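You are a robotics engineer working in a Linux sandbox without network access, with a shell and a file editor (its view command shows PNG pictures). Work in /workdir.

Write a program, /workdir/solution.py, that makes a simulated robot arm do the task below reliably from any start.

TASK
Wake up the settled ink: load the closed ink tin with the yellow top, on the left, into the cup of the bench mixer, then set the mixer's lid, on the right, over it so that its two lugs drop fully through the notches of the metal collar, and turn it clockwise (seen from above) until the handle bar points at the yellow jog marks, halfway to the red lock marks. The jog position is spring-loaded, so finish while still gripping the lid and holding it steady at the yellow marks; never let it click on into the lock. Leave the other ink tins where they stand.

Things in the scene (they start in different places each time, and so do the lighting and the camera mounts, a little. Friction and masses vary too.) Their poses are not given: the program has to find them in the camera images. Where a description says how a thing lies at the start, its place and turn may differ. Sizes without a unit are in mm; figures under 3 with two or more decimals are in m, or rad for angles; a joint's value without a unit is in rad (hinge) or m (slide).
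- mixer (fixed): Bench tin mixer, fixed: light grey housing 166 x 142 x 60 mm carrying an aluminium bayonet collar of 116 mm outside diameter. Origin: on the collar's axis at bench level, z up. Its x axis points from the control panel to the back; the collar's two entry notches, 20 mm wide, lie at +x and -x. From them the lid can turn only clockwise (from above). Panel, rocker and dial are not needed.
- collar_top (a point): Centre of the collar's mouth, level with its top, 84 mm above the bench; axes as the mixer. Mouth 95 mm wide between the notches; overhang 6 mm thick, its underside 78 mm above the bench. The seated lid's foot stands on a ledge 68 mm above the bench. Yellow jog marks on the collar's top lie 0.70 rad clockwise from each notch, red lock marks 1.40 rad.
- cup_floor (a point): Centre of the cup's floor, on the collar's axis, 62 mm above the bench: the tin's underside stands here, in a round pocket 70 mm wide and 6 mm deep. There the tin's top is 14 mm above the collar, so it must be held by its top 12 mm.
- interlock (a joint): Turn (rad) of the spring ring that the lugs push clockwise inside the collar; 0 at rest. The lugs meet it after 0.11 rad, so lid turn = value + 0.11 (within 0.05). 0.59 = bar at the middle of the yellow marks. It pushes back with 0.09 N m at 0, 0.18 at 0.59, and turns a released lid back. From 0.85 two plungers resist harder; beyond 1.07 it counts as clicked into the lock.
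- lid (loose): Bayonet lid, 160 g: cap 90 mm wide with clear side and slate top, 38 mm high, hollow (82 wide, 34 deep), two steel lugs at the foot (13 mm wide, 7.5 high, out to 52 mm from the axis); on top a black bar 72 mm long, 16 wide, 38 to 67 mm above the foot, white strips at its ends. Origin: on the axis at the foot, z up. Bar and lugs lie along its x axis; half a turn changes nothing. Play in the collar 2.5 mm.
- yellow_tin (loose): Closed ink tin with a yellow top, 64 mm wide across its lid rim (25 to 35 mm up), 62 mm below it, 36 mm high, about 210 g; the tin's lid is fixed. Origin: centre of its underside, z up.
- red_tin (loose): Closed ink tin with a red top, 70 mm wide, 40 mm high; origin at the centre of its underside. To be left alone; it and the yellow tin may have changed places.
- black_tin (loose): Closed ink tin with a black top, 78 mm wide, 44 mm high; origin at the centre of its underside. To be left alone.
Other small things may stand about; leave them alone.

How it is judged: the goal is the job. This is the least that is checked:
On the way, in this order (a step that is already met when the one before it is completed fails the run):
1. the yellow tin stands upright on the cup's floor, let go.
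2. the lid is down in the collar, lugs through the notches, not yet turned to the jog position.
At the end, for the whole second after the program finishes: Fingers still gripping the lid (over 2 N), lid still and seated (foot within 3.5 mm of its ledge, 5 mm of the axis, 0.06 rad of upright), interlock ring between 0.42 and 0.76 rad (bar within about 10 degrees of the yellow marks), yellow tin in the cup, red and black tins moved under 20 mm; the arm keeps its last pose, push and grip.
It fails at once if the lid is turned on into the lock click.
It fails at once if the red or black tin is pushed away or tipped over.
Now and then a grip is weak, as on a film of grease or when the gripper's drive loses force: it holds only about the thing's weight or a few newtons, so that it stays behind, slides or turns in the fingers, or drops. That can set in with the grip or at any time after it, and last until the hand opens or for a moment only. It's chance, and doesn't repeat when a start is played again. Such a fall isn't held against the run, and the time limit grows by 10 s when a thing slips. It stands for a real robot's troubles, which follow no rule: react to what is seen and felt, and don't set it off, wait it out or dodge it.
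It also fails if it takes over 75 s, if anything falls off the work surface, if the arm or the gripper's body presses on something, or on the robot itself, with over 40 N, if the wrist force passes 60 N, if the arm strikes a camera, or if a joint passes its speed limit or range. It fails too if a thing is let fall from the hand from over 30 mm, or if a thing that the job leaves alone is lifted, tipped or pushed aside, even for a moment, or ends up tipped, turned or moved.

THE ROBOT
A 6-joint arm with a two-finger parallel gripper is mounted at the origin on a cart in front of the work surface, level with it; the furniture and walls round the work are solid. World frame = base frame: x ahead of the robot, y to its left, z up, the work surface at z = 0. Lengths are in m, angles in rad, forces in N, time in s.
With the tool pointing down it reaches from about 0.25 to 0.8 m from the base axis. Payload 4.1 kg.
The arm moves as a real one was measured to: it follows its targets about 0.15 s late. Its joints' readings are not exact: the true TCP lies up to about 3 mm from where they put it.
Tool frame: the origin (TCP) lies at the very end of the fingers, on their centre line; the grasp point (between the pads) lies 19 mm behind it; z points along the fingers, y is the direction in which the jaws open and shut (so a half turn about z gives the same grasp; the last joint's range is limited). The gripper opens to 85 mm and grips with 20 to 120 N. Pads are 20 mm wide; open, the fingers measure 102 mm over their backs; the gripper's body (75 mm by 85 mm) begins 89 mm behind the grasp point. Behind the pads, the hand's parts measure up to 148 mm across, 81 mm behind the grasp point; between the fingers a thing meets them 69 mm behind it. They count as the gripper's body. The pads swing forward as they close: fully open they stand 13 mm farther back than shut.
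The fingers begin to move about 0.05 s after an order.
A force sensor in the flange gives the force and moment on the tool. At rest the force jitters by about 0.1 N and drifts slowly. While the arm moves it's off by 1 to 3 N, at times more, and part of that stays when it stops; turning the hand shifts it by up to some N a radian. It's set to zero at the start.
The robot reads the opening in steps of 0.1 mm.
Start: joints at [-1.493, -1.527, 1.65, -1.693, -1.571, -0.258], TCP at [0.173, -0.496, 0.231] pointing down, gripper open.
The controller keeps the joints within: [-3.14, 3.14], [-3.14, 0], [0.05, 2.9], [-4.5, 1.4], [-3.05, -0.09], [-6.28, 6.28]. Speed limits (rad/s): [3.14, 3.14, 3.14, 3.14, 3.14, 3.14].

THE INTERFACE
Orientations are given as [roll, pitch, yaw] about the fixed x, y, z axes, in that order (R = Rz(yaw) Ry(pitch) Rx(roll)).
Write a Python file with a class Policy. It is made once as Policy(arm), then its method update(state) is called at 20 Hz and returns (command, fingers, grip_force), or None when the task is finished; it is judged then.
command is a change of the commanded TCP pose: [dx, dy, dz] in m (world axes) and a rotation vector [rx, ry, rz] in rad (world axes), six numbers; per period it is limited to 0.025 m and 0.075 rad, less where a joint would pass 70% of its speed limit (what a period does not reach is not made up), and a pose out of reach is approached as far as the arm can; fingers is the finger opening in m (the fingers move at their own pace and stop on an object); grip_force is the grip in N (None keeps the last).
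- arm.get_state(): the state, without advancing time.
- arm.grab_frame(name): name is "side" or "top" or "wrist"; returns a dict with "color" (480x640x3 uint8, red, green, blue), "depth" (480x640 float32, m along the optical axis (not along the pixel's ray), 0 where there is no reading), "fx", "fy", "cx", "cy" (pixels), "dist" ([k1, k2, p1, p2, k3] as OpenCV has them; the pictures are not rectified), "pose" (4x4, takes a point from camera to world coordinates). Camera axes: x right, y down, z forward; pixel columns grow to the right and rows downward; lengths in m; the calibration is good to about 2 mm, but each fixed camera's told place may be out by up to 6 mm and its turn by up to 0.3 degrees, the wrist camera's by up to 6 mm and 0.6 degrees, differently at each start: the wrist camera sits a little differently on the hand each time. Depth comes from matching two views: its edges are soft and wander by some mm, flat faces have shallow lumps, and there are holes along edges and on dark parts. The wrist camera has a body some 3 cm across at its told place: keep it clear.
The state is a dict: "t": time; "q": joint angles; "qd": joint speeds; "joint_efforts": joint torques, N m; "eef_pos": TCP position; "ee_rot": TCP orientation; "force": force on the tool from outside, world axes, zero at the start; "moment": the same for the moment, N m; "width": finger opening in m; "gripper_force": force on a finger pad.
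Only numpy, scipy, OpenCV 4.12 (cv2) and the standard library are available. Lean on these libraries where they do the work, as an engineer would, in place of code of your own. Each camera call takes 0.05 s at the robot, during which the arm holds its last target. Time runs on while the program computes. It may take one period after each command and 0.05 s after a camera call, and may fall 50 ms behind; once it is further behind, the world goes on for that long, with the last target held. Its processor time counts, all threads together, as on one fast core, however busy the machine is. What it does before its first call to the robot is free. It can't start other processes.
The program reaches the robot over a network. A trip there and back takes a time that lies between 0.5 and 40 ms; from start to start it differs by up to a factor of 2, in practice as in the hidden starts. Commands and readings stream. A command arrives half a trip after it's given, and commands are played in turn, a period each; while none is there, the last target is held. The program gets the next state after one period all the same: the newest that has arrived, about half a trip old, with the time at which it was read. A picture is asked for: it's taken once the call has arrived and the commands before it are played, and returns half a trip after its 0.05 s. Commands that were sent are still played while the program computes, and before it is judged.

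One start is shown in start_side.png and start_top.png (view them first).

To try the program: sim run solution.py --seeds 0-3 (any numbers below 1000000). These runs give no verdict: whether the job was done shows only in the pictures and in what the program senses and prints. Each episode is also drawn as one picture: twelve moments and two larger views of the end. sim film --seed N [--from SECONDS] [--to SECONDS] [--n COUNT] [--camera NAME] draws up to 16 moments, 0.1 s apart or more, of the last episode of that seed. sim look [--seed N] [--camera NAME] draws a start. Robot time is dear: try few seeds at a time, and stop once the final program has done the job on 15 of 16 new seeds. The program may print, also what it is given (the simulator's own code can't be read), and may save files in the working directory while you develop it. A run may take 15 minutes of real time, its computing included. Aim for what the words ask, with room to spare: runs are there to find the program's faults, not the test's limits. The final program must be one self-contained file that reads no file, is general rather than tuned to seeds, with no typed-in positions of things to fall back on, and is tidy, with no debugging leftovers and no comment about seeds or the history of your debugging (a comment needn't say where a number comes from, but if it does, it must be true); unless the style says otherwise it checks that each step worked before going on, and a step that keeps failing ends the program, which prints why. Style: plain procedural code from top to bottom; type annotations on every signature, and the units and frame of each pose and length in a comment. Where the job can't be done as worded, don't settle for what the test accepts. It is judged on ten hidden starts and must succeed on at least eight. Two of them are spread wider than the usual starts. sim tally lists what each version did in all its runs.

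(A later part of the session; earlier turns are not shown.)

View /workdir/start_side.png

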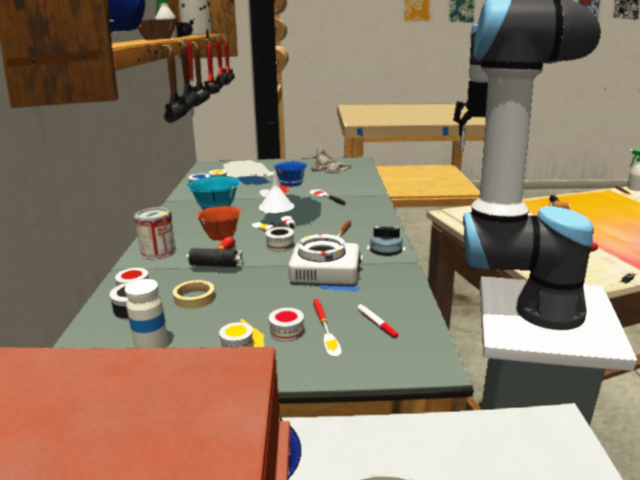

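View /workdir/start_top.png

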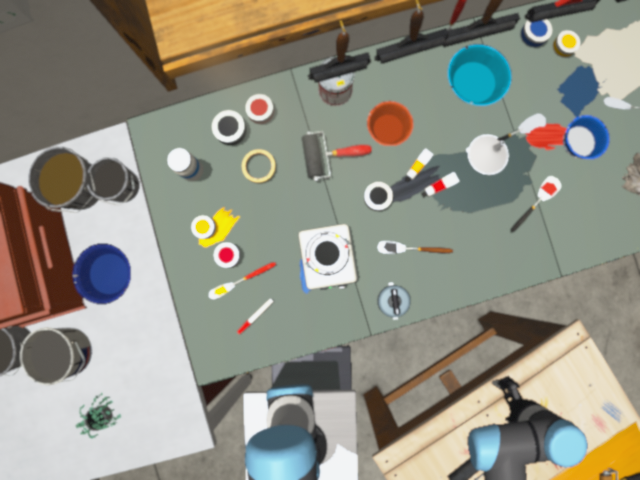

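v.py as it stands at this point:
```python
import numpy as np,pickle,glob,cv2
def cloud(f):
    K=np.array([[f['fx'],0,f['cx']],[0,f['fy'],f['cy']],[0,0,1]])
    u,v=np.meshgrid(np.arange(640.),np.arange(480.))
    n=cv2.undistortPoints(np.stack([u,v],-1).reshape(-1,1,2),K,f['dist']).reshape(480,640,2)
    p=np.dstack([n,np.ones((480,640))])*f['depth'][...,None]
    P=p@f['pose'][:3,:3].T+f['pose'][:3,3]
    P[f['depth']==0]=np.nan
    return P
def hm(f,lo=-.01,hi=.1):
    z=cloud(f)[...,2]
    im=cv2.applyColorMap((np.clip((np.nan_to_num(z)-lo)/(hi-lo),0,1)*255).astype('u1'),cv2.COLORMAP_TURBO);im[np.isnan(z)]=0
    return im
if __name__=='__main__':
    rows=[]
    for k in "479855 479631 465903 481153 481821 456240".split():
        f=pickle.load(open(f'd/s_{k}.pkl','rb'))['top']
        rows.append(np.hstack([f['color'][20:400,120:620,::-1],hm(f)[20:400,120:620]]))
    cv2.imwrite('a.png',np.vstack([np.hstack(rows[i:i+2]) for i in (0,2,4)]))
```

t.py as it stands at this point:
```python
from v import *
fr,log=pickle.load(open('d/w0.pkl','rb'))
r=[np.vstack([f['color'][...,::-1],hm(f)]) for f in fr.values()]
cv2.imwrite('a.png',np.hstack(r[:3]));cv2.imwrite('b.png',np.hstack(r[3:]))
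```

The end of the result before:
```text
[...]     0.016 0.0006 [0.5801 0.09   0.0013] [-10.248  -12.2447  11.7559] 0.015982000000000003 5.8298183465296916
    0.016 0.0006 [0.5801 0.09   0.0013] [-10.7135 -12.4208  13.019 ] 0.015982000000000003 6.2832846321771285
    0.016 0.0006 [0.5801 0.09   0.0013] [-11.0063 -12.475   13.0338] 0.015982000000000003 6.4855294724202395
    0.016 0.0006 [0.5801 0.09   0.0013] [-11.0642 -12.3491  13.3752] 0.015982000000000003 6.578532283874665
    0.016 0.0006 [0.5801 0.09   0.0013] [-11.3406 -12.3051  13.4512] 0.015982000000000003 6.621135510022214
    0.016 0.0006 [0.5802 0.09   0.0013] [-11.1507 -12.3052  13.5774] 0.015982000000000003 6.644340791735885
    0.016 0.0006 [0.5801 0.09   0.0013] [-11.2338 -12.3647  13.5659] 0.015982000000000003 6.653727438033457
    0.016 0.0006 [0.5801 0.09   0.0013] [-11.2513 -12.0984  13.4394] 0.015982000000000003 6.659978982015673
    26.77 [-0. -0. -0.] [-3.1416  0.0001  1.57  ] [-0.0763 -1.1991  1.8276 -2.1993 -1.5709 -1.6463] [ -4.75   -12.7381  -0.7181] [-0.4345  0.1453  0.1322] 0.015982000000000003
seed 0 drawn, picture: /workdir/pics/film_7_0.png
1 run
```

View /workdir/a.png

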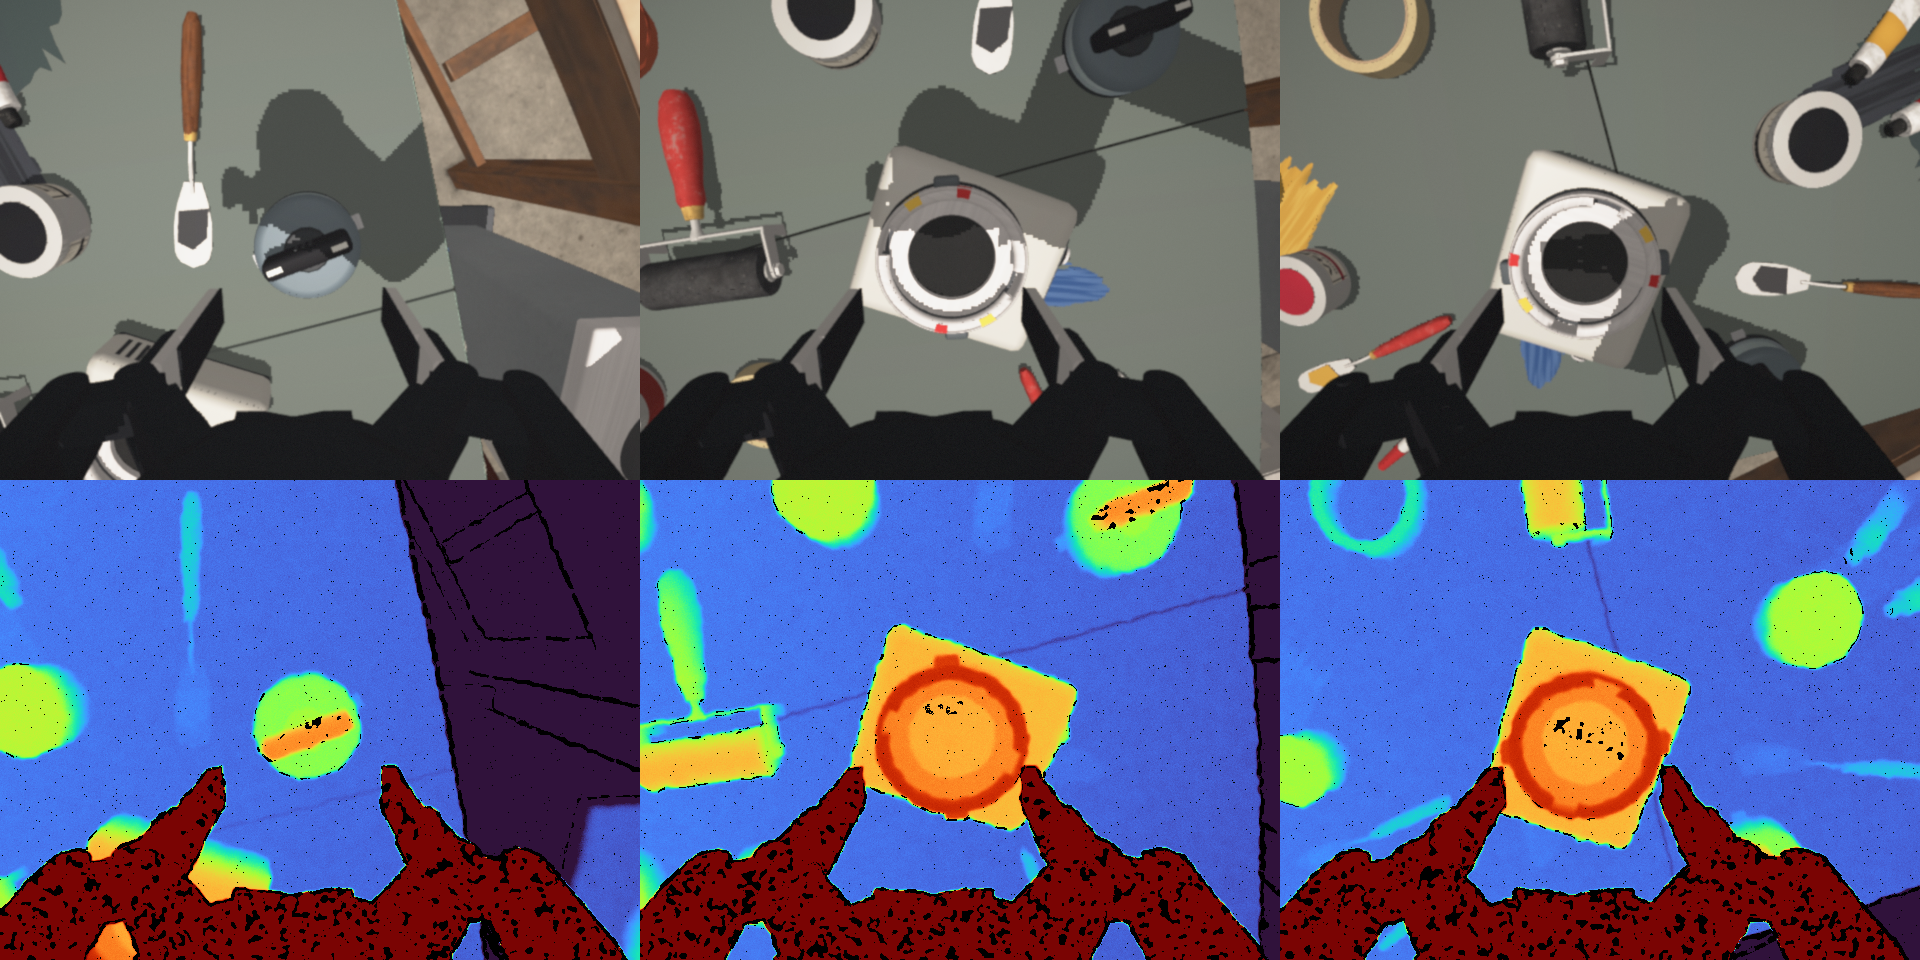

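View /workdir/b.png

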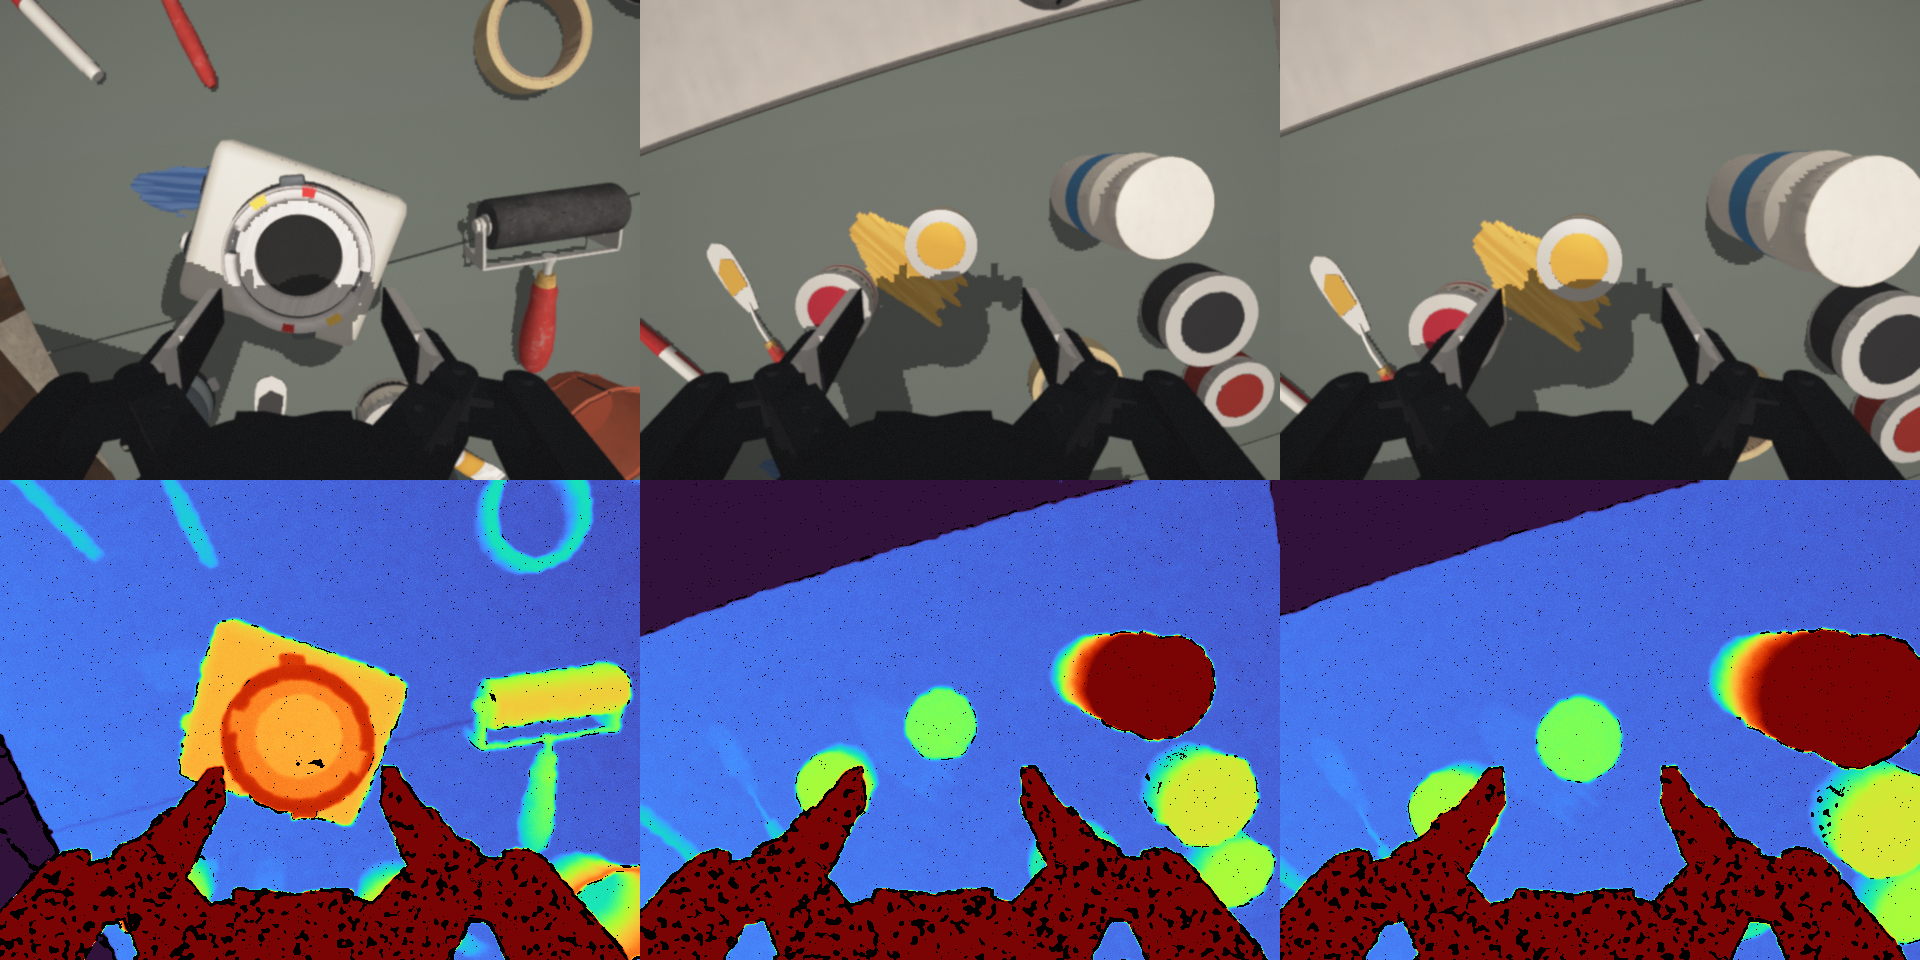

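```bash
cd /workdir; cat > t.py <<'E'
from v import *
np.set_printoptions(precision=4,suppress=True,linewidth=200)
fr,log=pickle.load(open('d/w0.pkl','rb'))
for k,f in fr.items():
    P=cloud(f).reshape(-1,3);P=P[np.abs(P[:,2])<.02]
    A=np.c_[P[:,:2]-f['st']['eef_pos'][:2],np.ones(len(P))];m=np.ones(len(P),bool)
    for t in(.01,.004,.002,.002):
        c=np.linalg.lstsq(A[m],P[m,2],rcond=None)[0];r=A@c-P[:,2];m=abs(r)<t
    print(k,c,r[m].std())
f=fr['lid'];P=cloud(f)
print((P[205:300:3,305,2]*1000).round());print(P[265,274],P[247,339],np.linalg.norm(P[265,274]-P[247,339]))
print(f['color'][265,274],f['color'][247,339],f['color'][255,305],f['color'][215,305],f['color'][285,305])
z=lambda im,s:cv2.resize(im,None,fx=s,fy=s,interpolation=cv2.INTER_NEAREST)
a=np.hstack([z(f['color'][185:305,248:368,::-1],5),z(hm(f,.03,.08)[185:305,248:368],5)])
f=fr['m0']
b=np.hstack([z(f['color'][160:360,210:410,::-1],3),z(hm(f,.055,.095)[160:360,210:410],3)])
cv2.imwrite('a.png',np.vstack([a,b]))
E
python3 t.py
```

View /workdir/a.png

```text
lid [ 0.0078 -0.0012  0.004 ] 0.0007624725980245117
m0 [ 0.0092 -0.0014  0.0042] 0.0007704893110345232
m1 [-0.0024  0.005   0.0043] 0.0007917699412634479
m2 [-0.0089 -0.0067  0.0042] 0.0007738245891339814
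t0 [-0.0067 -0.0062  0.0045] 0.0007716818667768496
t1 [-0.0067 -0.0065  0.0045] 0.0007467341311814063
[42. 42. 41. 41. 41. 42. 42. 43. 45. 46. 46. 46. 49. 54. nan 68. 69. 71. 71. 71. 71. 63. 45. 41. 42. 41. 42. 42. 42. 43. 40. nan]
[ 0.4749 -0.2509  0.0694] [ 0.4267 -0.2653  0.0714] 0.0503395229640869
[52 51 52] [156 152 143] [61 58 60] [79 84 88] [167 177 180]
```

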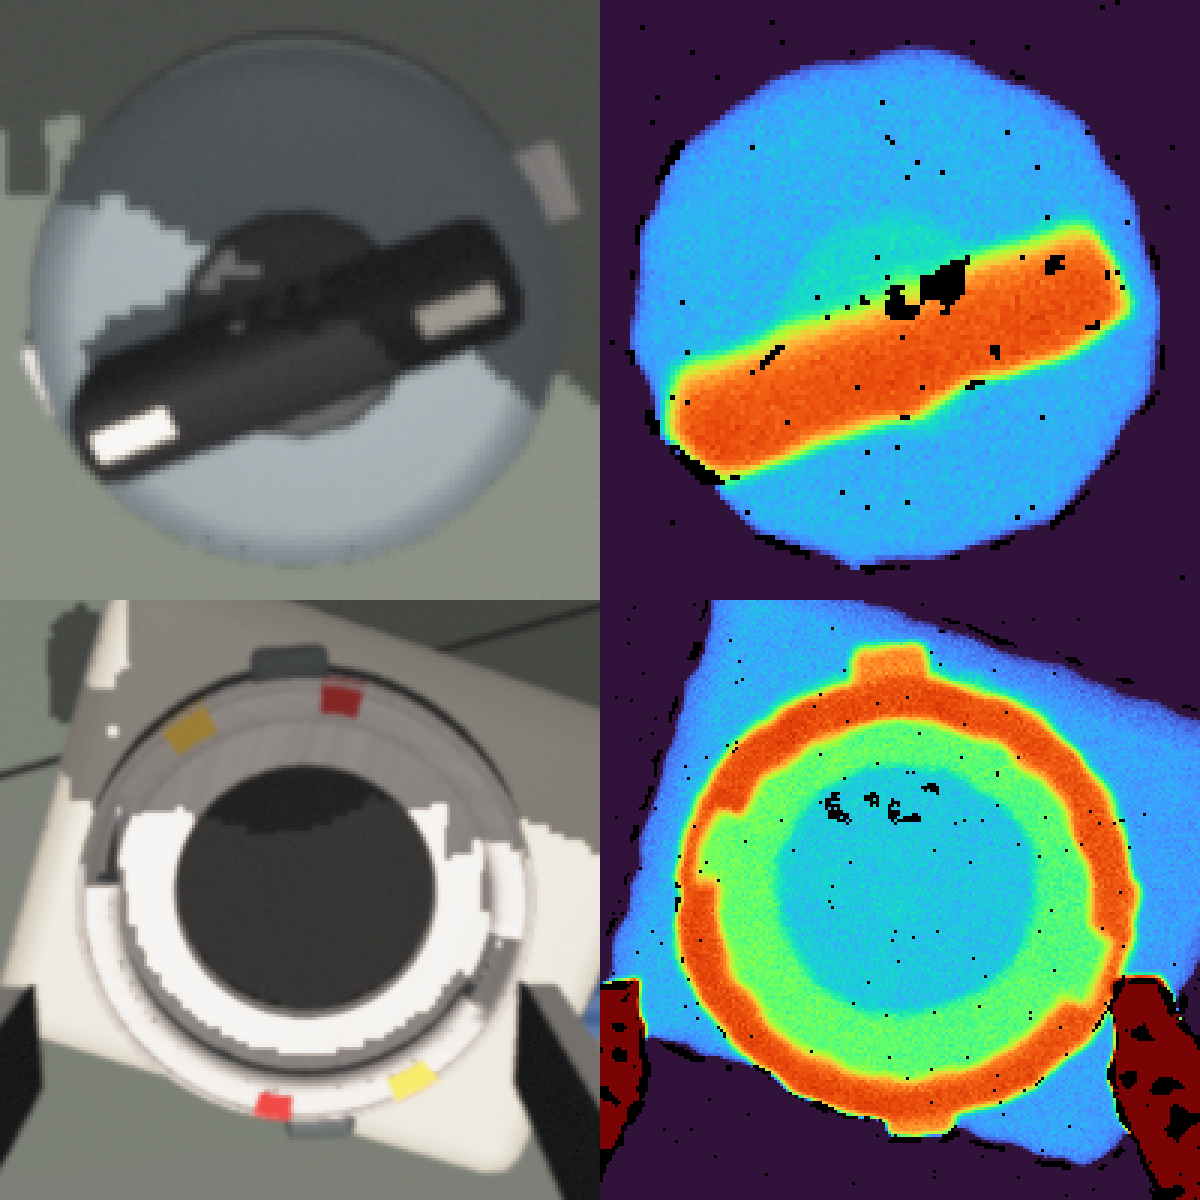

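```bash
cd /workdir; cat > solution.py <<'E'
"""Load the yellow ink tin into the bench mixer, fit the lid and hold it at the jog marks.

The top camera finds things roughly; the wrist camera, calibrated on the collar by a half
turn of the hand, finds them exactly and checks each step. The job reads top to bottom in
run_job(); every function that moves the arm is a generator that yields one command a period.

Units: m, rad, N, s. Frames: "world" is the robot's base frame, "tool" the TCP's frame,
"camera" a camera's optical frame. A "pose" is a 4x4 matrix from a thing's own frame into
the frame named beside it; things have their origin on their axis, at their underside.
"""
from dataclasses import dataclass, field
from functools import lru_cache
from typing import Any, Generator, Optional

import cv2
import numpy as np
from scipy.spatial.transform import Rotation

Array = np.ndarray
Command = tuple[Array, float, float]  # TCP step (m, rad; world), opening (m), grip (N)
Steps = Generator[Command, None, Any]

# Mixer: heights above the bench (m), angles clockwise from a notch (rad).
COLLAR_TOP = 0.084
LEDGE = 0.068
CUP_FLOOR = 0.062
JOG_ANGLE = 0.70
LOCK_ANGLE = 1.40
MARK_RADIUS = 0.053  # m, from the collar's axis

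# Tin and lid: lengths in their own frames (m).
TIN_HEIGHT = 0.036
TIN_WIDTH = 0.064
TIN_SPOT_RADIUS = 0.022  # of the yellow disc on its top
TIN_GRIP_HEIGHT = 0.0185  # of the TCP; at this opening the fingers end 6.5 mm above it
CAP_HEIGHT = 0.038
BAR_HEIGHT = 0.067
BAR_WIDTH = 0.016
STRIP_SPACING = 0.054  # between the centres of the bar's white strips
LID_GRIP_HEIGHT = 0.047  # of the TCP, clear of the hub under the bar

# Robot.
PERIOD = 0.05  # s
REACH = 0.88  # m from the base axis: nothing farther off is looked for
OPEN = 0.085  # m between the pads
GRIP_FORCE = 60.0  # N
TOUCH_FORCE = 6.0  # N upward (world) that counts as contact
TOUCH_SPEED = 0.007  # m/s
VIEW_HEIGHT = 0.075  # m, of the TCP above the face that the wrist camera looks at
TRIES = 4
DOWN = np.diag([1.0, -1.0, -1.0, 1.0])  # pose of a downward tool in an upright frame


class StepFailed(Exception):
    """A step keeps failing; the message says why."""


@dataclass
class Rig:
    """The robot, its newest readings and its standing orders."""
    arm: Any
    state: dict
    target: Array  # commanded TCP: x, y, z (m), roll, pitch, yaw (rad); world
    opening: float = OPEN  # m
    # True pose of the wrist camera in its told camera frame (m).
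    camera_fix: Array = field(default_factory=lambda: np.eye(4))


@dataclass
class View:
    """One picture with its geometry."""
    color: Array  # rows x columns x RGB, 0 to 255
    rays: Array  # per pixel, camera frame, z = 1
    depth: Array  # m along the optical axis, NaN without a reading
    camera: Array  # camera pose (m, world)
    points: Array  # per pixel (m, world), NaN without a reading


# ---------------------------------------------------------------- geometry

def upright_pose(x: float, y: float, z: float, yaw: float) -> Array:
    """Pose at x, y, z (m), turned by yaw (rad) about z, in whichever frame these are given."""
    pose = np.eye(4)
    pose[:3, :3] = Rotation.from_euler("z", yaw).as_matrix()
    pose[:3, 3] = x, y, z
    return pose


def axis_pose(origin: Array, up: Array, yaw: float) -> Array:
    """Pose (m, world) at origin with its z along up and its x toward yaw (rad)."""
    side = np.cross(up, [np.cos(yaw), np.sin(yaw), 0.0])
    side /= np.linalg.norm(side)
    pose = np.eye(4)
    pose[:3] = np.column_stack([np.cross(side, up), side, up, origin])
    return pose


def at_height(pose: Array, z: float) -> Array:
    """The same pose (m, world) at height z (m, world)."""
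    moved = pose.copy()
    moved[2, 3] = z
    return moved


def yaw_of(pose: Array) -> float:
    """Heading (rad, world) of a pose's x axis."""
    return float(np.arctan2(pose[1, 0], pose[0, 0]))


def tilt_of(pose: Array) -> float:
    """Angle (rad) between a pose's z axis and the world's."""
    return float(np.arccos(np.clip(pose[2, 2], -1.0, 1.0)))


def off_axis(pose: Array, other: Array) -> float:
    """Level distance (m) between the origins of two world poses."""
    return float(np.linalg.norm(pose[:2, 3] - other[:2, 3]))


def fold(angle: float) -> float:
    """An angle (rad) brought within a quarter turn of zero by half turns."""
    return (angle + np.pi / 2) % np.pi - np.pi / 2


def fit_plane(points: Array, limits: tuple[float, ...]) -> tuple[Array, Array]:
    """A point (m, world) and the upward normal of the plane through points (m, world).

    Points farther from the plane than each of the limits (m) in turn are left out.
    """
    kept = points
    for limit in (*limits, np.inf):
        centre = kept.mean(axis=0, dtype=float)
        normal = np.linalg.eigh(np.cov(kept.T))[1][:, 0]
        distance = np.abs((points - centre) @ normal)
        kept = points[distance <= max(limit, np.median(distance))]
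    return centre, normal * np.sign(normal[2])


# ---------------------------------------------------------------- pictures

@lru_cache
def pixel_rays(fx: float, fy: float, cx: float, cy: float, dist: tuple[float, ...]) -> Array:
    """The undistorted ray (camera frame, z = 1) of every pixel."""
    pixels = np.dstack(np.meshgrid(np.arange(640), np.arange(480))).astype(np.float32)
    matrix = np.array([[fx, 0.0, cx], [0.0, fy, cy], [0.0, 0.0, 1.0]])
    flat = cv2.undistortPoints(pixels.reshape(-1, 1, 2), matrix, np.array(dist))
    return np.dstack([flat.reshape(480, 640, 2), np.ones((480, 640), np.float32)])


def make_view(frame: dict, camera_fix: Array) -> View:
    """A frame's geometry, given the camera's true pose in its told camera frame (m)."""
    rays = pixel_rays(frame["fx"], frame["fy"], frame["cx"], frame["cy"], tuple(frame["dist"]))
    depth = np.where(frame["depth"] > 0, frame["depth"], np.float32(np.nan))
    camera = frame["pose"] @ camera_fix
    points = cv2.transform(rays * depth[..., None], camera[:3])
    return View(frame["color"].astype(np.float32), rays, depth, camera, points)


def wrist_view(rig: Rig) -> View:
    """A new picture from the calibrated wrist camera."""
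    return make_view(rig.arm.grab_frame("wrist"), rig.camera_fix)


def bench_plane(view: View) -> tuple[Array, Array]:
    """A point (m, world) and the normal of the bench as this view shows it."""
    points = view.points[::5, ::5].reshape(-1, 3)
    return fit_plane(points[np.abs(points[:, 2]) < 0.03], (0.01, 0.005, 0.003))


def heights(view: View) -> Array:
    """Each pixel's height (m) above the bench, NaN without a reading."""
    point, normal = bench_plane(view)
    return cv2.transform(view.points, np.append(normal, -point @ normal)[None])


def on_plane(view: View, ray: Array, point: Array, normal: Array) -> Array:
    """Where (m, world) a ray (camera frame) meets the plane through point (m, world)."""
    direction = view.camera[:3, :3] @ ray
    eye = view.camera[:3, 3]
    return eye + direction * ((point - eye) @ normal) / (direction @ normal)


def is_yellow(color: Array) -> Array:
    """Mask of yellow pixels, lit or in shadow."""
    red, green, blue = cv2.split(color)
    return (green - blue > 0.28 * red + 3) & (green > 0.62 * red) & (green < 1.15 * red)


def is_red(color: Array) -> Array:
    """Mask of red pixels, lit or in shadow."""
    red, green, blue = cv2.split(color)
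    return (np.maximum(green, blue) < 0.62 * red - 3) & (np.abs(green - blue) < 0.2 * red)


def blobs(mask: Array, least: int) -> list[tuple[Array, Array]]:
    """Rows and columns of each connected patch of at least so many pixels."""
    _, labels, stats, _ = cv2.connectedComponentsWithStats(mask.astype(np.uint8))
    found = []
    for label in np.flatnonzero(stats[1:, cv2.CC_STAT_AREA] >= least) + 1:
        left, top, width, height = stats[label, :4]
        rows, columns = np.nonzero(labels[top:top + height, left:left + width] == label)
        found.append((rows + top, columns + left))
    return found


# ---------------------------------------------------------------- rough places, top camera

def ring_share(view: View, mask: Array, inner: float, outer: float) -> Array:
    """Per pixel, the share of the mask in a ring round it; radii in m at bench level."""
    pixel = view.camera[2, 3] * (view.rays[240, 321, 0] - view.rays[240, 320, 0])  # m
    span = np.arange(-int(outer / pixel), int(outer / pixel) + 1) * pixel
    radius = np.hypot(*np.meshgrid(span, span))
    kernel = ((radius >= inner) & (radius <= outer)).astype(np.float32)
    return cv2.filter2D(mask.astype(np.float32), -1, kernel / kernel.sum())


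def rough_place(view: View, name: str) -> Array:
    """x, y (m, world) of the best match for "mixer", "tin" or "lid" in a top view."""
    height = heights(view)
    red, green, blue = cv2.split(view.color)
    on_bench = np.abs(height[::4, ::4]) < 0.005
    bench_red, bench_green, bench_blue = np.median(view.color[::4, ::4][on_bench], axis=0)
    white = np.minimum(red, blue) > 1.2 * bench_green
    dark = np.maximum(red, blue) < 0.75 * bench_green
    if name == "mixer":
        level = LEDGE
        score = (ring_share(view, (height > 0.045) & (height < 0.11), 0.035, 0.068)
                 * ring_share(view, dark, 0.0, 0.033) * ring_share(view, white, 0.04, 0.068))
    elif name == "tin":
        level = TIN_HEIGHT
        score = (ring_share(view, (height > 0.018) & (height < 0.14), 0.0, 0.026)
                 * ring_share(view, is_yellow(view.color), 0.0, 0.02)
                 * ring_share(view, white, 0.025, 0.031))
    else:
        level = CAP_HEIGHT
        slate = (blue * bench_red > 1.08 * red * bench_blue) & (red > 0.6 * blue)
        score = (ring_share(view, (height > 0.022) & (height < 0.18), 0.02, 0.04)
                 * ring_share(view, slate, 0.024, 0.043)
                 * ring_share(view, green < bench_green, 0.0, 0.016))
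    score[~(np.hypot(view.points[..., 0], view.points[..., 1]) < REACH)] = 0.0
    best = np.unravel_index(np.argmax(score), score.shape)
    if score[best] < 0.12:
        raise StepFailed(f"the top camera does not show the {name}")
    return on_plane(view, view.rays[best], np.array([0.0, 0.0, level]), np.eye(3)[2])[:2]


# ---------------------------------------------------------------- exact poses, wrist camera

def see_mixer(view: View, near: Array) -> Optional[Array]:
    """The mixer's pose (m, world) from the collar's marks round near (x, y in m, world)."""
    point, normal = bench_plane(view)
    on_collar = np.abs(heights(view) - COLLAR_TOP) < 0.012
    places, angles = [], []  # x + iy (m, world); clockwise from a notch (rad)
    for mask, angle in ((is_yellow(view.color), JOG_ANGLE), (is_red(view.color), LOCK_ANGLE)):
        for blob in blobs(mask, 50):
            x, y, _ = on_plane(view, view.rays[blob].mean(axis=0),
                               point + COLLAR_TOP * normal, normal)
            if on_collar[blob].mean() > 0.5 and np.hypot(x - near[0], y - near[1]) < 0.09:
                places.append(complex(x, y))
                angles.append(angle)
    if len(places) < 3:
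        return None
    places, spokes = np.array(places), np.exp(-1j * np.array(angles))
    notches = (places - complex(*near)) / spokes
    spokes *= np.sign((notches / notches[0]).real)
    model = np.column_stack([np.ones(len(spokes)), spokes])
    centre, notch = np.linalg.lstsq(model, places, rcond=None)[0]
    misfit = np.abs(centre + notch * spokes - places).max()  # m
    if misfit > 0.0015 or abs(abs(notch) - MARK_RADIUS) > 0.003:
        return None
    return upright_pose(centre.real, centre.imag, 0.0, fold(np.angle(notch)))


def see_tin(view: View) -> Optional[Array]:
    """The yellow tin's pose (m, world), from the raised yellow disc on its top."""
    for blob in blobs(is_yellow(view.color) & ~(view.points[..., 2] < 0.018), 400):
        points = view.points[blob][np.isfinite(view.depth[blob])]
        if len(points) < 300:
            continue
        point, up = fit_plane(points, (0.003, 0.002))
        radii = 2 * np.sqrt(np.linalg.eigvalsh(np.cov(points.T))[1:])  # m, of the patch
        if np.abs(radii - TIN_SPOT_RADIUS).max() < 0.004 and np.hypot(*point[:2]) < REACH:
            top = on_plane(view, view.rays[blob].mean(axis=0), point, up)
            return axis_pose(top - TIN_HEIGHT * up, up, 0.0)
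    return None


def white_strips(view: View) -> list[tuple[Array, Array]]:
    """Ray (camera frame) and place (m, world) of each small raised light patch on black."""
    light = cv2.split(view.color)[2]
    window = np.ones((21, 21), np.uint8)
    around = cv2.morphologyEx(light, cv2.MORPH_OPEN, window)
    peak = cv2.dilate(light, window[:5, :5])
    mask = (light > 1.6 * around + 10) & (light > 0.75 * peak) & ~(view.points[..., 2] < 0.048)
    pixel = view.rays[240, 321, 0] - view.rays[240, 320, 0]  # rad
    strips = []
    for blob in blobs(mask, 20):
        if np.isfinite(view.depth[blob]).sum() < 5:
            continue
        depth = np.nanmedian(view.depth[blob])
        if 25e-6 < len(blob[0]) * (pixel * depth) ** 2 < 110e-6:  # m^2
            ray = view.rays[blob].mean(axis=0)
            strips.append((ray, view.camera[:3] @ np.append(ray * depth, 1.0)))
    return strips


def see_lid(view: View) -> Optional[Array]:
    """The lid's pose (m, world), from two white strips that stand above a flat cap."""
    strips = white_strips(view)
    cloud = view.points[::2, ::2].reshape(-1, 3)
    best, most = None, 150
    for index, (ray_a, end_a) in enumerate(strips):
        for ray_b, end_b in strips[:index]:
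            spacing = np.linalg.norm(end_a - end_b)
            if abs(spacing - STRIP_SPACING) > 0.004:
                continue
            middle, along = (end_a + end_b) / 2, (end_a - end_b) / spacing
            # Round the bar's top (m): along it, level across it, and up from it.
            across = np.cross([0.0, 0.0, 1.0], along)
            across /= np.linalg.norm(across)
            x, y, z = np.array([along, across, np.cross(along, across)]) @ (cloud - middle).T
            radius = np.hypot(x, y)
            cap = cloud[(radius > 0.022) & (radius < 0.039) & (np.abs(y) > 0.013)
                        & (z < -0.012) & (z > -0.046)]
            if len(cap) <= most:
                continue
            point, up = fit_plane(cap, (0.006, 0.003, 0.002, 0.0015))
            flat = np.count_nonzero(np.abs((cap - point) @ up) < 0.002)
            rise = BAR_HEIGHT - CAP_HEIGHT
            if flat > max(most, 0.6 * len(cap)) and abs((middle - point) @ up - rise) < 0.003:
                a, b = (on_plane(view, ray, point + rise * up, up) for ray in (ray_a, ray_b))
                yaw = fold(np.arctan2(a[1] - b[1], a[0] - b[0]))
                best, most = axis_pose((a + b) / 2 - BAR_HEIGHT * up, up, yaw), flat
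    return best


def see(view: View, name: str) -> Optional[Array]:
    """The pose (m, world) of the "tin" or the "lid", if the view shows it."""
    return see_tin(view) if name == "tin" else see_lid(view)


def clear_yaw(view: View, tin: Array, wanted: float) -> float:
    """Tool yaw (rad, world) near the wanted one that leaves the open hand room at the tin."""
    cloud = view.points[::3, ::3].reshape(-1, 3) - tin[:3, 3]  # m from the tin, world axes
    radius = np.hypot(cloud[:, 0], cloud[:, 1])
    beyond_hand = view.depth[::3, ::3].ravel() > 0.21
    cloud = cloud[(radius > 0.04) & (radius < 0.13) & (cloud[:, 2] > 0.018) & beyond_hand]
    half_span = np.interp(cloud[:, 2], [0.06, 0.11], [0.053, 0.075])  # m, hand at that height
    yaws = np.linspace(-2.0, 2.0, 41)
    scores = []
    for yaw in yaws:
        x, y = np.abs(cloud @ Rotation.from_euler("z", yaw).as_matrix()).T[:2]
        gaps = np.hypot(np.maximum(x - 0.015, 0.0), np.maximum(y - half_span, 0.0))  # m
        scores.append(gaps.min(initial=0.025) - 0.003 * abs(yaw - wanted))
    return float(yaws[np.argmax(scores)])


# ---------------------------------------------------------------- motion

def target_pose(rig: Rig) -> Array:
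    """The commanded TCP pose (m, world)."""
    pose = np.eye(4)
    pose[:3, :3] = Rotation.from_euler("xyz", rig.target[3:]).as_matrix()
    pose[:3, 3] = rig.target[:3]
    return pose


def command(rig: Rig, target: Array) -> Command:
    """The command that makes target (as Rig.target) the commanded TCP."""
    turn = Rotation.from_euler("xyz", target[3:]) * Rotation.from_euler("xyz", rig.target[3:]).inv()
    step = np.concatenate([target[:3] - rig.target[:3], turn.as_rotvec()])
    rig.target = target
    return step, rig.opening, GRIP_FORCE


def wait(rig: Rig, seconds: float) -> Steps:
    """Hold the standing orders."""
    for _ in range(round(seconds / PERIOD)):
        yield command(rig, rig.target)


def settle(rig: Rig) -> Steps:
    """Wait until the arm stands at its target."""
    for _ in range(20):
        yield command(rig, rig.target)
        miss = np.linalg.norm(rig.state["eef_pos"] - rig.target[:3])  # m
        if miss < 0.0003 and np.abs(rig.state["qd"]).max() < 0.01:
            return
    if miss > 0.005:
        raise StepFailed("the arm does not reach its target")


def move(rig: Rig, pose: Array, speed: float = 0.4) -> Steps:
    """Go straight to a TCP pose (m, world), easing in and out of a peak speed (m/s)."""
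    start = rig.target
    change = np.append(pose[:3, 3], Rotation.from_matrix(pose[:3, :3]).as_euler("xyz")) - start
    change[3] = fold(change[3])
    length, angle = np.linalg.norm(change[:3]), np.linalg.norm(change[3:])
    seconds = max(np.pi / 2 * length / speed, np.pi / 2 * angle / 1.4,
                  np.sqrt(4 * length), np.sqrt(angle), PERIOD)
    for phase in np.linspace(0.0, np.pi, int(np.ceil(seconds / PERIOD)) + 1)[1:]:
        yield command(rig, start + change * (1 - np.cos(phase)) / 2)


def rise_to(rig: Rig, z: float) -> Steps:
    """Take the TCP straight up to height z (m, world), if it is lower."""
    if rig.target[2] < z - 0.001:
        yield from move(rig, at_height(target_pose(rig), z))


def hover(rig: Rig, place: Array, z: float, yaw: float) -> Steps:
    """Stand pointing down over place (x, y) at height z (m, world) and yaw (rad, world)."""
    yield from move(rig, upright_pose(place[0], place[1], z, yaw) @ DOWN)
    yield from settle(rig)


def touch_down(rig: Rig, lowest: float) -> Steps:
    """Creep down to a contact, at most to TCP height lowest (m, world); True on contact."""
    yield from settle(rig)
    free = rig.state["force"][2]  # N, world
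    while rig.target[2] > lowest:
        yield command(rig, rig.target - [0.0, 0.0, TOUCH_SPEED * PERIOD, 0.0, 0.0, 0.0])
        if rig.state["force"][2] - free > TOUCH_FORCE:
            eased = rig.target.copy()
            eased[2] = rig.state["eef_pos"][2] + 0.0002
            yield command(rig, eased)
            yield from wait(rig, 0.2)
            return True
    return False


def set_fingers(rig: Rig, opening: float) -> Steps:
    """Order a finger opening (m) and wait until the fingers stand still."""
    rig.opening = opening
    yield from wait(rig, 0.15)
    for _ in range(20):
        before = rig.state["width"]
        yield from wait(rig, 0.1)
        if abs(rig.state["width"] - before) < 0.0003:
            return


def holding(rig: Rig, width: float) -> bool:
    """Whether the fingers are stopped by something of about this width (m)."""
    return abs(rig.state["width"] - width) < 0.004


# ---------------------------------------------------------------- steps of the job

def calibrate_on_mixer(rig: Rig, near: Array) -> Steps:
    """Calibrate the wrist camera over near (x, y in m, world); return the mixer's world pose.

    The camera's errors turn with the hand, so they cancel between two opposite views.
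    """
    frames = []
    for yaw in (-np.pi / 2, np.pi / 2):
        for attempt in range(TRIES):
            back = 0.015 * attempt * np.array([np.cos(yaw), np.sin(yaw)])  # m, world
            yield from hover(rig, near - back, COLLAR_TOP + VIEW_HEIGHT, yaw)
            frame = rig.arm.grab_frame("wrist")
            view = make_view(frame, np.eye(4))
            mixer = see_mixer(view, near)
            if mixer is not None:
                break
        else:
            raise StepFailed("the wrist camera does not show the collar's marks")
        near = mixer[:2, 3]
        point, normal = bench_plane(view)
        z = COLLAR_TOP + (point - mixer[:3, 3]) @ normal
        frames.append((np.append(near, z), normal, np.exp(2j * yaw_of(mixer))))
    centres, normals, headings = zip(*frames)
    centre = np.append(np.mean(centres, axis=0)[:2], COLLAR_TOP)  # of the mouth (m, world)
    fix = np.eye(4)  # takes what the last view showed to where it is (m, world)
    fix[:3, :3] = Rotation.align_vectors(np.mean(normals, axis=0), normals[1])[0].as_matrix()
    fix[:3, 3] = centre - fix[:3, :3] @ centres[1]
    rig.camera_fix = np.linalg.inv(view.camera) @ fix @ view.camera
    return upright_pose(centre[0], centre[1], 0.0, np.angle(sum(headings)) / 2)


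def find(rig: Rig, name: str, near: Array, yaw: float, park: Array) -> Steps:
    """Look for the "tin" or "lid" round near (x, y in m, world) at a tool yaw (rad, world).

    Failing that, look from higher up, then from the top camera with the TCP at park (pose;
    m, world). Returns the thing's pose (m, world) as seen from right above it, and the view.
    """
    z = max(rig.target[2], COLLAR_TOP + VIEW_HEIGHT)  # of the TCP (m, world)
    misses = 0
    for _ in range(2 * TRIES):
        yield from hover(rig, near, z, yaw)
        view = wrist_view(rig)
        thing = see(view, name)
        if thing is not None:
            if np.linalg.norm(thing[:2, 3] - near) < 0.03 and z < thing[2, 3] + 0.22:
                return thing, view
            near, z = thing[:2, 3], thing[2, 3] + COLLAR_TOP + VIEW_HEIGHT
            continue
        misses += 1
        z, yaw = park[2, 3], fold(yaw + np.pi / 2)
        if misses == 2:
            yield from move(rig, park)
            near = rough_place(make_view(rig.arm.grab_frame("top"), np.eye(4)), name)
    raise StepFailed(f"the wrist camera does not show the {name} right side up")


def grip(rig: Rig, thing: Array, height: float, width: float) -> Steps:
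    """Grip a thing (pose; m, world) of a width (m) with the TCP at a height (m) on its axis.

    Returns whether the fingers closed on it.
    """
    if tilt_of(thing) > 0.7:
        raise StepFailed("the thing to be gripped has fallen over")
    rig.opening = min(OPEN, width + 0.03)
    yield from move(rig, thing @ upright_pose(0.0, 0.0, height + 0.035, 0.0) @ DOWN)
    yield from move(rig, thing @ upright_pose(0.0, 0.0, height, 0.0) @ DOWN, 0.1)
    yield from settle(rig)
    yield from set_fingers(rig, width - 0.012)
    return holding(rig, width)


def let_go(rig: Rig, width: float, z: float) -> Steps:
    """Open the fingers round a thing of a width (m) and rise to TCP height z (m, world)."""
    yield from set_fingers(rig, max(width, rig.state["width"]) + 0.012)
    yield from rise_to(rig, z)
    rig.opening = OPEN


def carry(rig: Rig, pose: Array, width: float) -> Steps:
    """Move to a TCP pose (m, world) with a thing of a width (m); False once it is lost."""
    for order in move(rig, pose, 0.3):
        yield order
        if not holding(rig, width):
            return False
    return True


def bring_over(rig: Rig, name: str, thing: Array, goal: Array, width: float) -> Steps:
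    """Lift the gripped thing and carry it to goal (poses; m, world); width in m.

    Returns the TCP's pose in the thing's frame (m) as seen on arrival; None if it was lost.
    """
    hold = np.linalg.inv(thing) @ target_pose(rig)
    over = goal @ hold
    for pose in (at_height(target_pose(rig), max(over[2, 3], rig.target[2] + 0.02)), over):
        if not (yield from carry(rig, pose, width)):
            return None
    yield from settle(rig)
    seen = see(wrist_view(rig), name)
    if not holding(rig, width):
        return None
    if seen is None:
        return hold
    yaw = yaw_of(goal) + (fold(yaw_of(seen) - yaw_of(goal)) if name == "lid" else 0.0)
    up = seen[:3, 2] if tilt_of(seen) > 0.03 else goal[:3, 2]
    top = TIN_HEIGHT if name == "tin" else BAR_HEIGHT
    seen = axis_pose(seen[:3, 3] + top * (seen[:3, 2] - up), up, yaw)
    return np.linalg.inv(seen) @ target_pose(rig)


def insert(rig: Rig, hold: Array, seat: Array, rim: float, width: float) -> Steps:
    """Lower a thing of a width (m) past a rim (height; m, world) to seat (pose; m, world).

    hold is the TCP's pose in the thing's frame (m). If the thing catches on the rim, it is
    tried a little to each side. Returns False if it left the fingers on the way.
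    """
    for x, y in ((0.0, 0.0), (0.002, 0.0), (-0.002, 0.0), (0.0, 0.002), (0.0, -0.002)):
        goal = seat @ upright_pose(x, y, 0.0, 0.0)  # x, y: m in the seat's frame
        seated = (goal @ hold)[2, 3]  # TCP height (m, world)
        above = at_height(goal, rim + 0.004) @ hold
        yield from rise_to(rig, above[2, 3])
        if not (yield from carry(rig, above, width)):
            return False
        yield from touch_down(rig, seated - 0.005)
        if not holding(rig, width):
            return False
        if rig.target[2] < seated + 0.003:
            return True
    raise StepFailed("what the hand holds keeps catching on the mixer")


def load_tin(rig: Rig, mixer: Array, near: Array, park: Array) -> Steps:
    """Stand the tin from near (x, y) in the cup of the mixer (all m, world; park: see find)."""
    yaw = 0.5  # of the tool (rad, world)
    for attempt in range(TRIES + 1):
        tin, view = yield from find(rig, "tin", near, yaw, park)
        if (off_axis(tin, mixer) < 0.006 and abs(tin[2, 3] - CUP_FLOOR) < 0.003
                and tilt_of(tin) < 0.06):
            return
        if attempt == TRIES:
            break
        yaw = clear_yaw(view, tin, yaw)
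        tin = axis_pose(tin[:3, 3], tin[:3, 2] if tilt_of(tin) > 0.04 else mixer[:3, 2], yaw)
        seat = upright_pose(mixer[0, 3], mixer[1, 3], CUP_FLOOR, yaw)
        if (yield from grip(rig, tin, TIN_GRIP_HEIGHT, TIN_WIDTH)):
            over = at_height(seat, COLLAR_TOP + 0.015)
            hold = yield from bring_over(rig, "tin", tin, over, TIN_WIDTH)
            if hold is None or not (yield from insert(rig, hold, seat, LEDGE, TIN_WIDTH)):
                print("The tin slipped from the fingers.")
        yield from let_go(rig, TIN_WIDTH, CUP_FLOOR + TIN_HEIGHT + VIEW_HEIGHT)
        near = rig.target[:2]
    raise StepFailed("the yellow tin does not come to stand in the cup")


def lid_turn(lid: Array, mixer: Array) -> float:
    """How far (rad) the lid is turned clockwise from the notches (poses; m, world)."""
    return fold(yaw_of(mixer) - yaw_of(lid))


def is_seated(lid: Array, mixer: Array) -> bool:
    """Whether the lid stands on the ledge in the mixer's collar (poses; m, world)."""
    return off_axis(lid, mixer) < 0.005 and abs(lid[2, 3] - LEDGE) < 0.003 and tilt_of(lid) < 0.05


def turn_hand(rig: Rig, mixer: Array, angle: float) -> Steps:
    """Turn the hand clockwise by angle (rad) about the axis of the mixer (pose; m, world)."""
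    start = np.linalg.inv(mixer) @ target_pose(rig)  # TCP pose in the mixer's frame (m)
    yield from move(rig, mixer @ upright_pose(0.0, 0.0, 0.0, -angle) @ start)
    yield from wait(rig, 0.4)


def jog(rig: Rig, mixer: Array) -> Steps:
    """Turn the seated, gripped lid to the yellow marks; True once it is seen held there."""
    for _ in range(TRIES):
        lid = see_lid(wrist_view(rig))
        if lid is None or not is_seated(lid, mixer) or not holding(rig, BAR_WIDTH):
            break
        if rig.state["gripper_force"] < GRIP_FORCE / 4:
            break
        left = JOG_ANGLE - lid_turn(lid, mixer)  # rad
        if abs(left) < 0.04:
            return True
        if lid_turn(target_pose(rig), mixer) + left > JOG_ANGLE + 0.12:
            break
        yield from turn_hand(rig, mixer, left)
    turned = lid_turn(target_pose(rig), mixer)
    if turned > 0.2:
        yield from turn_hand(rig, mixer, -turned)
    return False


def fit_lid(rig: Rig, mixer: Array, near: Array, park: Array) -> Steps:
    """Seat the lid from near (x, y) in the mixer and jog it (all m, world; park: see find)."""
    seat = at_height(mixer, LEDGE)
    for _ in range(TRIES):
        lid, _ = yield from find(rig, "lid", near, yaw_of(mixer), park)
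        seated = is_seated(lid, mixer)
        if (yield from grip(rig, lid, LID_GRIP_HEIGHT, BAR_WIDTH)):
            if not seated:
                over = at_height(seat, CUP_FLOOR + TIN_HEIGHT + 0.02)
                hold = yield from bring_over(rig, "lid", lid, over, BAR_WIDTH)
                if hold is not None:
                    seated = yield from insert(rig, hold, seat, COLLAR_TOP, BAR_WIDTH)
            if seated and (yield from jog(rig, mixer)):
                return
            print("The grip on the lid did not hold.")
        yield from let_go(rig, BAR_WIDTH, LEDGE + BAR_HEIGHT + VIEW_HEIGHT)
        near = rig.target[:2]
    raise StepFailed("the lid does not stay seated and held at the jog marks")


def run_job(rig: Rig) -> Steps:
    """The whole job."""
    park = target_pose(rig)  # TCP pose (m, world) that leaves the top camera's view free
    try:
        top = make_view(rig.arm.grab_frame("top"), np.eye(4))
        near = {name: rough_place(top, name) for name in ("mixer", "tin", "lid")}
        mixer = yield from calibrate_on_mixer(rig, near["mixer"])
        yield from load_tin(rig, mixer, near["tin"], park)
        yield from fit_lid(rig, mixer, near["lid"], park)
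        print("Done: the tin is in the cup and the lid is held at the jog marks.")
    except StepFailed as failure:
        print(f"Stopped: {failure}.")


class Policy:
    """Hands the commands of run_job() to the robot, one a period."""

    def __init__(self, arm: Any) -> None:
        cv2.setNumThreads(1)
        state = arm.get_state()
        self.rig = Rig(arm, state, np.concatenate([state["eef_pos"], state["ee_rot"]]))
        self.steps = run_job(self.rig)

    def update(self, state: dict) -> Optional[Command]:
        self.rig.state = state
        return next(self.steps, None)
E
cat > t.py <<'E'
import pickle,glob,time,numpy as np
import solution as S
np.set_printoptions(precision=4,suppress=True,linewidth=200)
am=np.argmax
def spy(s):
    import cv2
    i=am(s)
    if np.ndim(s)==2:
        b=np.unravel_index(i,s.shape);t=s.copy();cv2.circle(t,(int(b[1]),int(b[0])),25,0,-1);print('  score %.2f next %.2f'%(s[b],t.max()),end='')
    return i
np.argmax=spy
for k in glob.glob('d/s_*'):
    t=time.time();v=S.make_view(pickle.load(open(k,'rb'))['top'],np.eye(4))
    print([S.rough_place(v,n) for n in('mixer','tin','lid')],round(time.time()-t,2))
np.argmax=am
fr,log=pickle.load(open('d/w0.pkl','rb'))
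for k,f in fr.items():
    v=S.make_view(f,np.eye(4))
    for n,fn in(('mixer',lambda v:S.see_mixer(v,np.array([.6,-.0825]))),('tin',S.see_tin),('lid',S.see_lid)):
        t=time.time();p=fn(v)
        if p is not None: print(k,n,p[:3,3],S.yaw_of(p),S.tilt_of(p),time.time()-t)
    s=S.white_strips(v);print(len(s),[x[1] for x in s][:4])
E
python3 t.py
```

```text
  score 0.73 next 0.25  score 0.99 next 0.11  score 0.93 next 0.18[array([ 0.6086, -0.111 ]), array([0.5842, 0.2926]), array([ 0.4391, -0.2021])] 0.12
  score 0.77 next 0.19  score 0.98 next 0.13  score 0.91 next 0.12[array([ 0.4993, -0.0344]), array([0.6158, 0.2075]), array([ 0.4105, -0.2142])] 0.09
  score 0.83 next 0.22  score 0.98 next 0.07  score 1.00 next 0.70[array([ 0.6051, -0.1248]), array([0.566 , 0.2963]), array([ 0.4465, -0.2361])] 0.09
  score 0.90 next 0.20  score 1.00 next 0.09  score 0.89 next 0.15[array([ 0.4588, -0.054 ]), array([0.5418, 0.319 ]), array([ 0.4752, -0.2645])] 0.09
  score 0.78 next 0.24  score 1.00 next 0.06  score 1.00 next 1.00[array([0.6339, 0.0751]), array([0.6567, 0.2711]), array([0.298 , 0.7101])] 0.09
  score 0.86 next 0.19  score 1.00 next 0.10  score 0.90 next 0.14[array([ 0.5993, -0.0825]), array([0.6663, 0.2577]), array([ 0.4522, -0.2607])] 0.09
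lid lid [ 0.4509 -0.2559  0.0038] 0.37983294820598157 0.006101791532283026 0.0065195560455322266
5 [array([ 0.4264, -0.2655,  0.0707]), array([ 0.4747, -0.2462,  0.0709]), array([ 0.4044, -0.2583,  0.2064]), array([ 0.5298, -0.1111,  0.0721])]
m0 mixer [ 0.5944 -0.0788  0.    ] -0.32594317613364954 0.0 0.008065223693847656
m0 lid [ 0.4533 -0.2572  0.003 ] 0.37857525805510345 0.007137079341988724 0.007383108139038086
12 [array([ 0.429 , -0.2663,  0.0702]), array([ 0.4772, -0.2471,  0.0705]), array([ 0.6438, -0.1417,  0.0628]), array([ 0.5782, -0.133 ,  0.083 ])]
m1 mixer [ 0.5915 -0.0825  0.    ] -0.3251582939661055 0.0 0.007393360137939453
9 [array([ 0.6442, -0.1009,  0.0857]), array([ 0.6273, -0.1251,  0.0868]), array([ 0.6109, -0.1192,  0.0719]), array([ 0.5962, -0.0156,  0.0617])]
m2 mixer [ 0.5951 -0.0856  0.    ] -0.3259248689552443 0.0 0.007134437561035156
7 [array([ 0.5572, -0.0498,  0.088 ]), array([ 0.6587, -0.1068,  0.063 ]), array([ 0.6203, -0.1545,  0.0641]), array([ 0.6478, -0.079 ,  0.2278])]
t0 tin [0.6617 0.2538 0.0043] -2.157511925155105e-05 0.011803833266399938 0.0017783641815185547
6 [array([0.5851, 0.2193, 0.0531]), array([0.595 , 0.2044, 0.0563]), array([0.7141, 0.2581, 0.2271]), array([0.7528, 0.139 , 0.069 ])]
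t1 tin [0.662  0.2544 0.0042] -3.156943090967e-05 0.008115803643877612 0.00194549560546875
4 [array([0.714 , 0.2584, 0.1774]), array([0.8211, 0.1914, 0.0979]), array([0.5611, 0.1729, 0.1319]), array([0.9297, 0.0843, 0.0594])]
```

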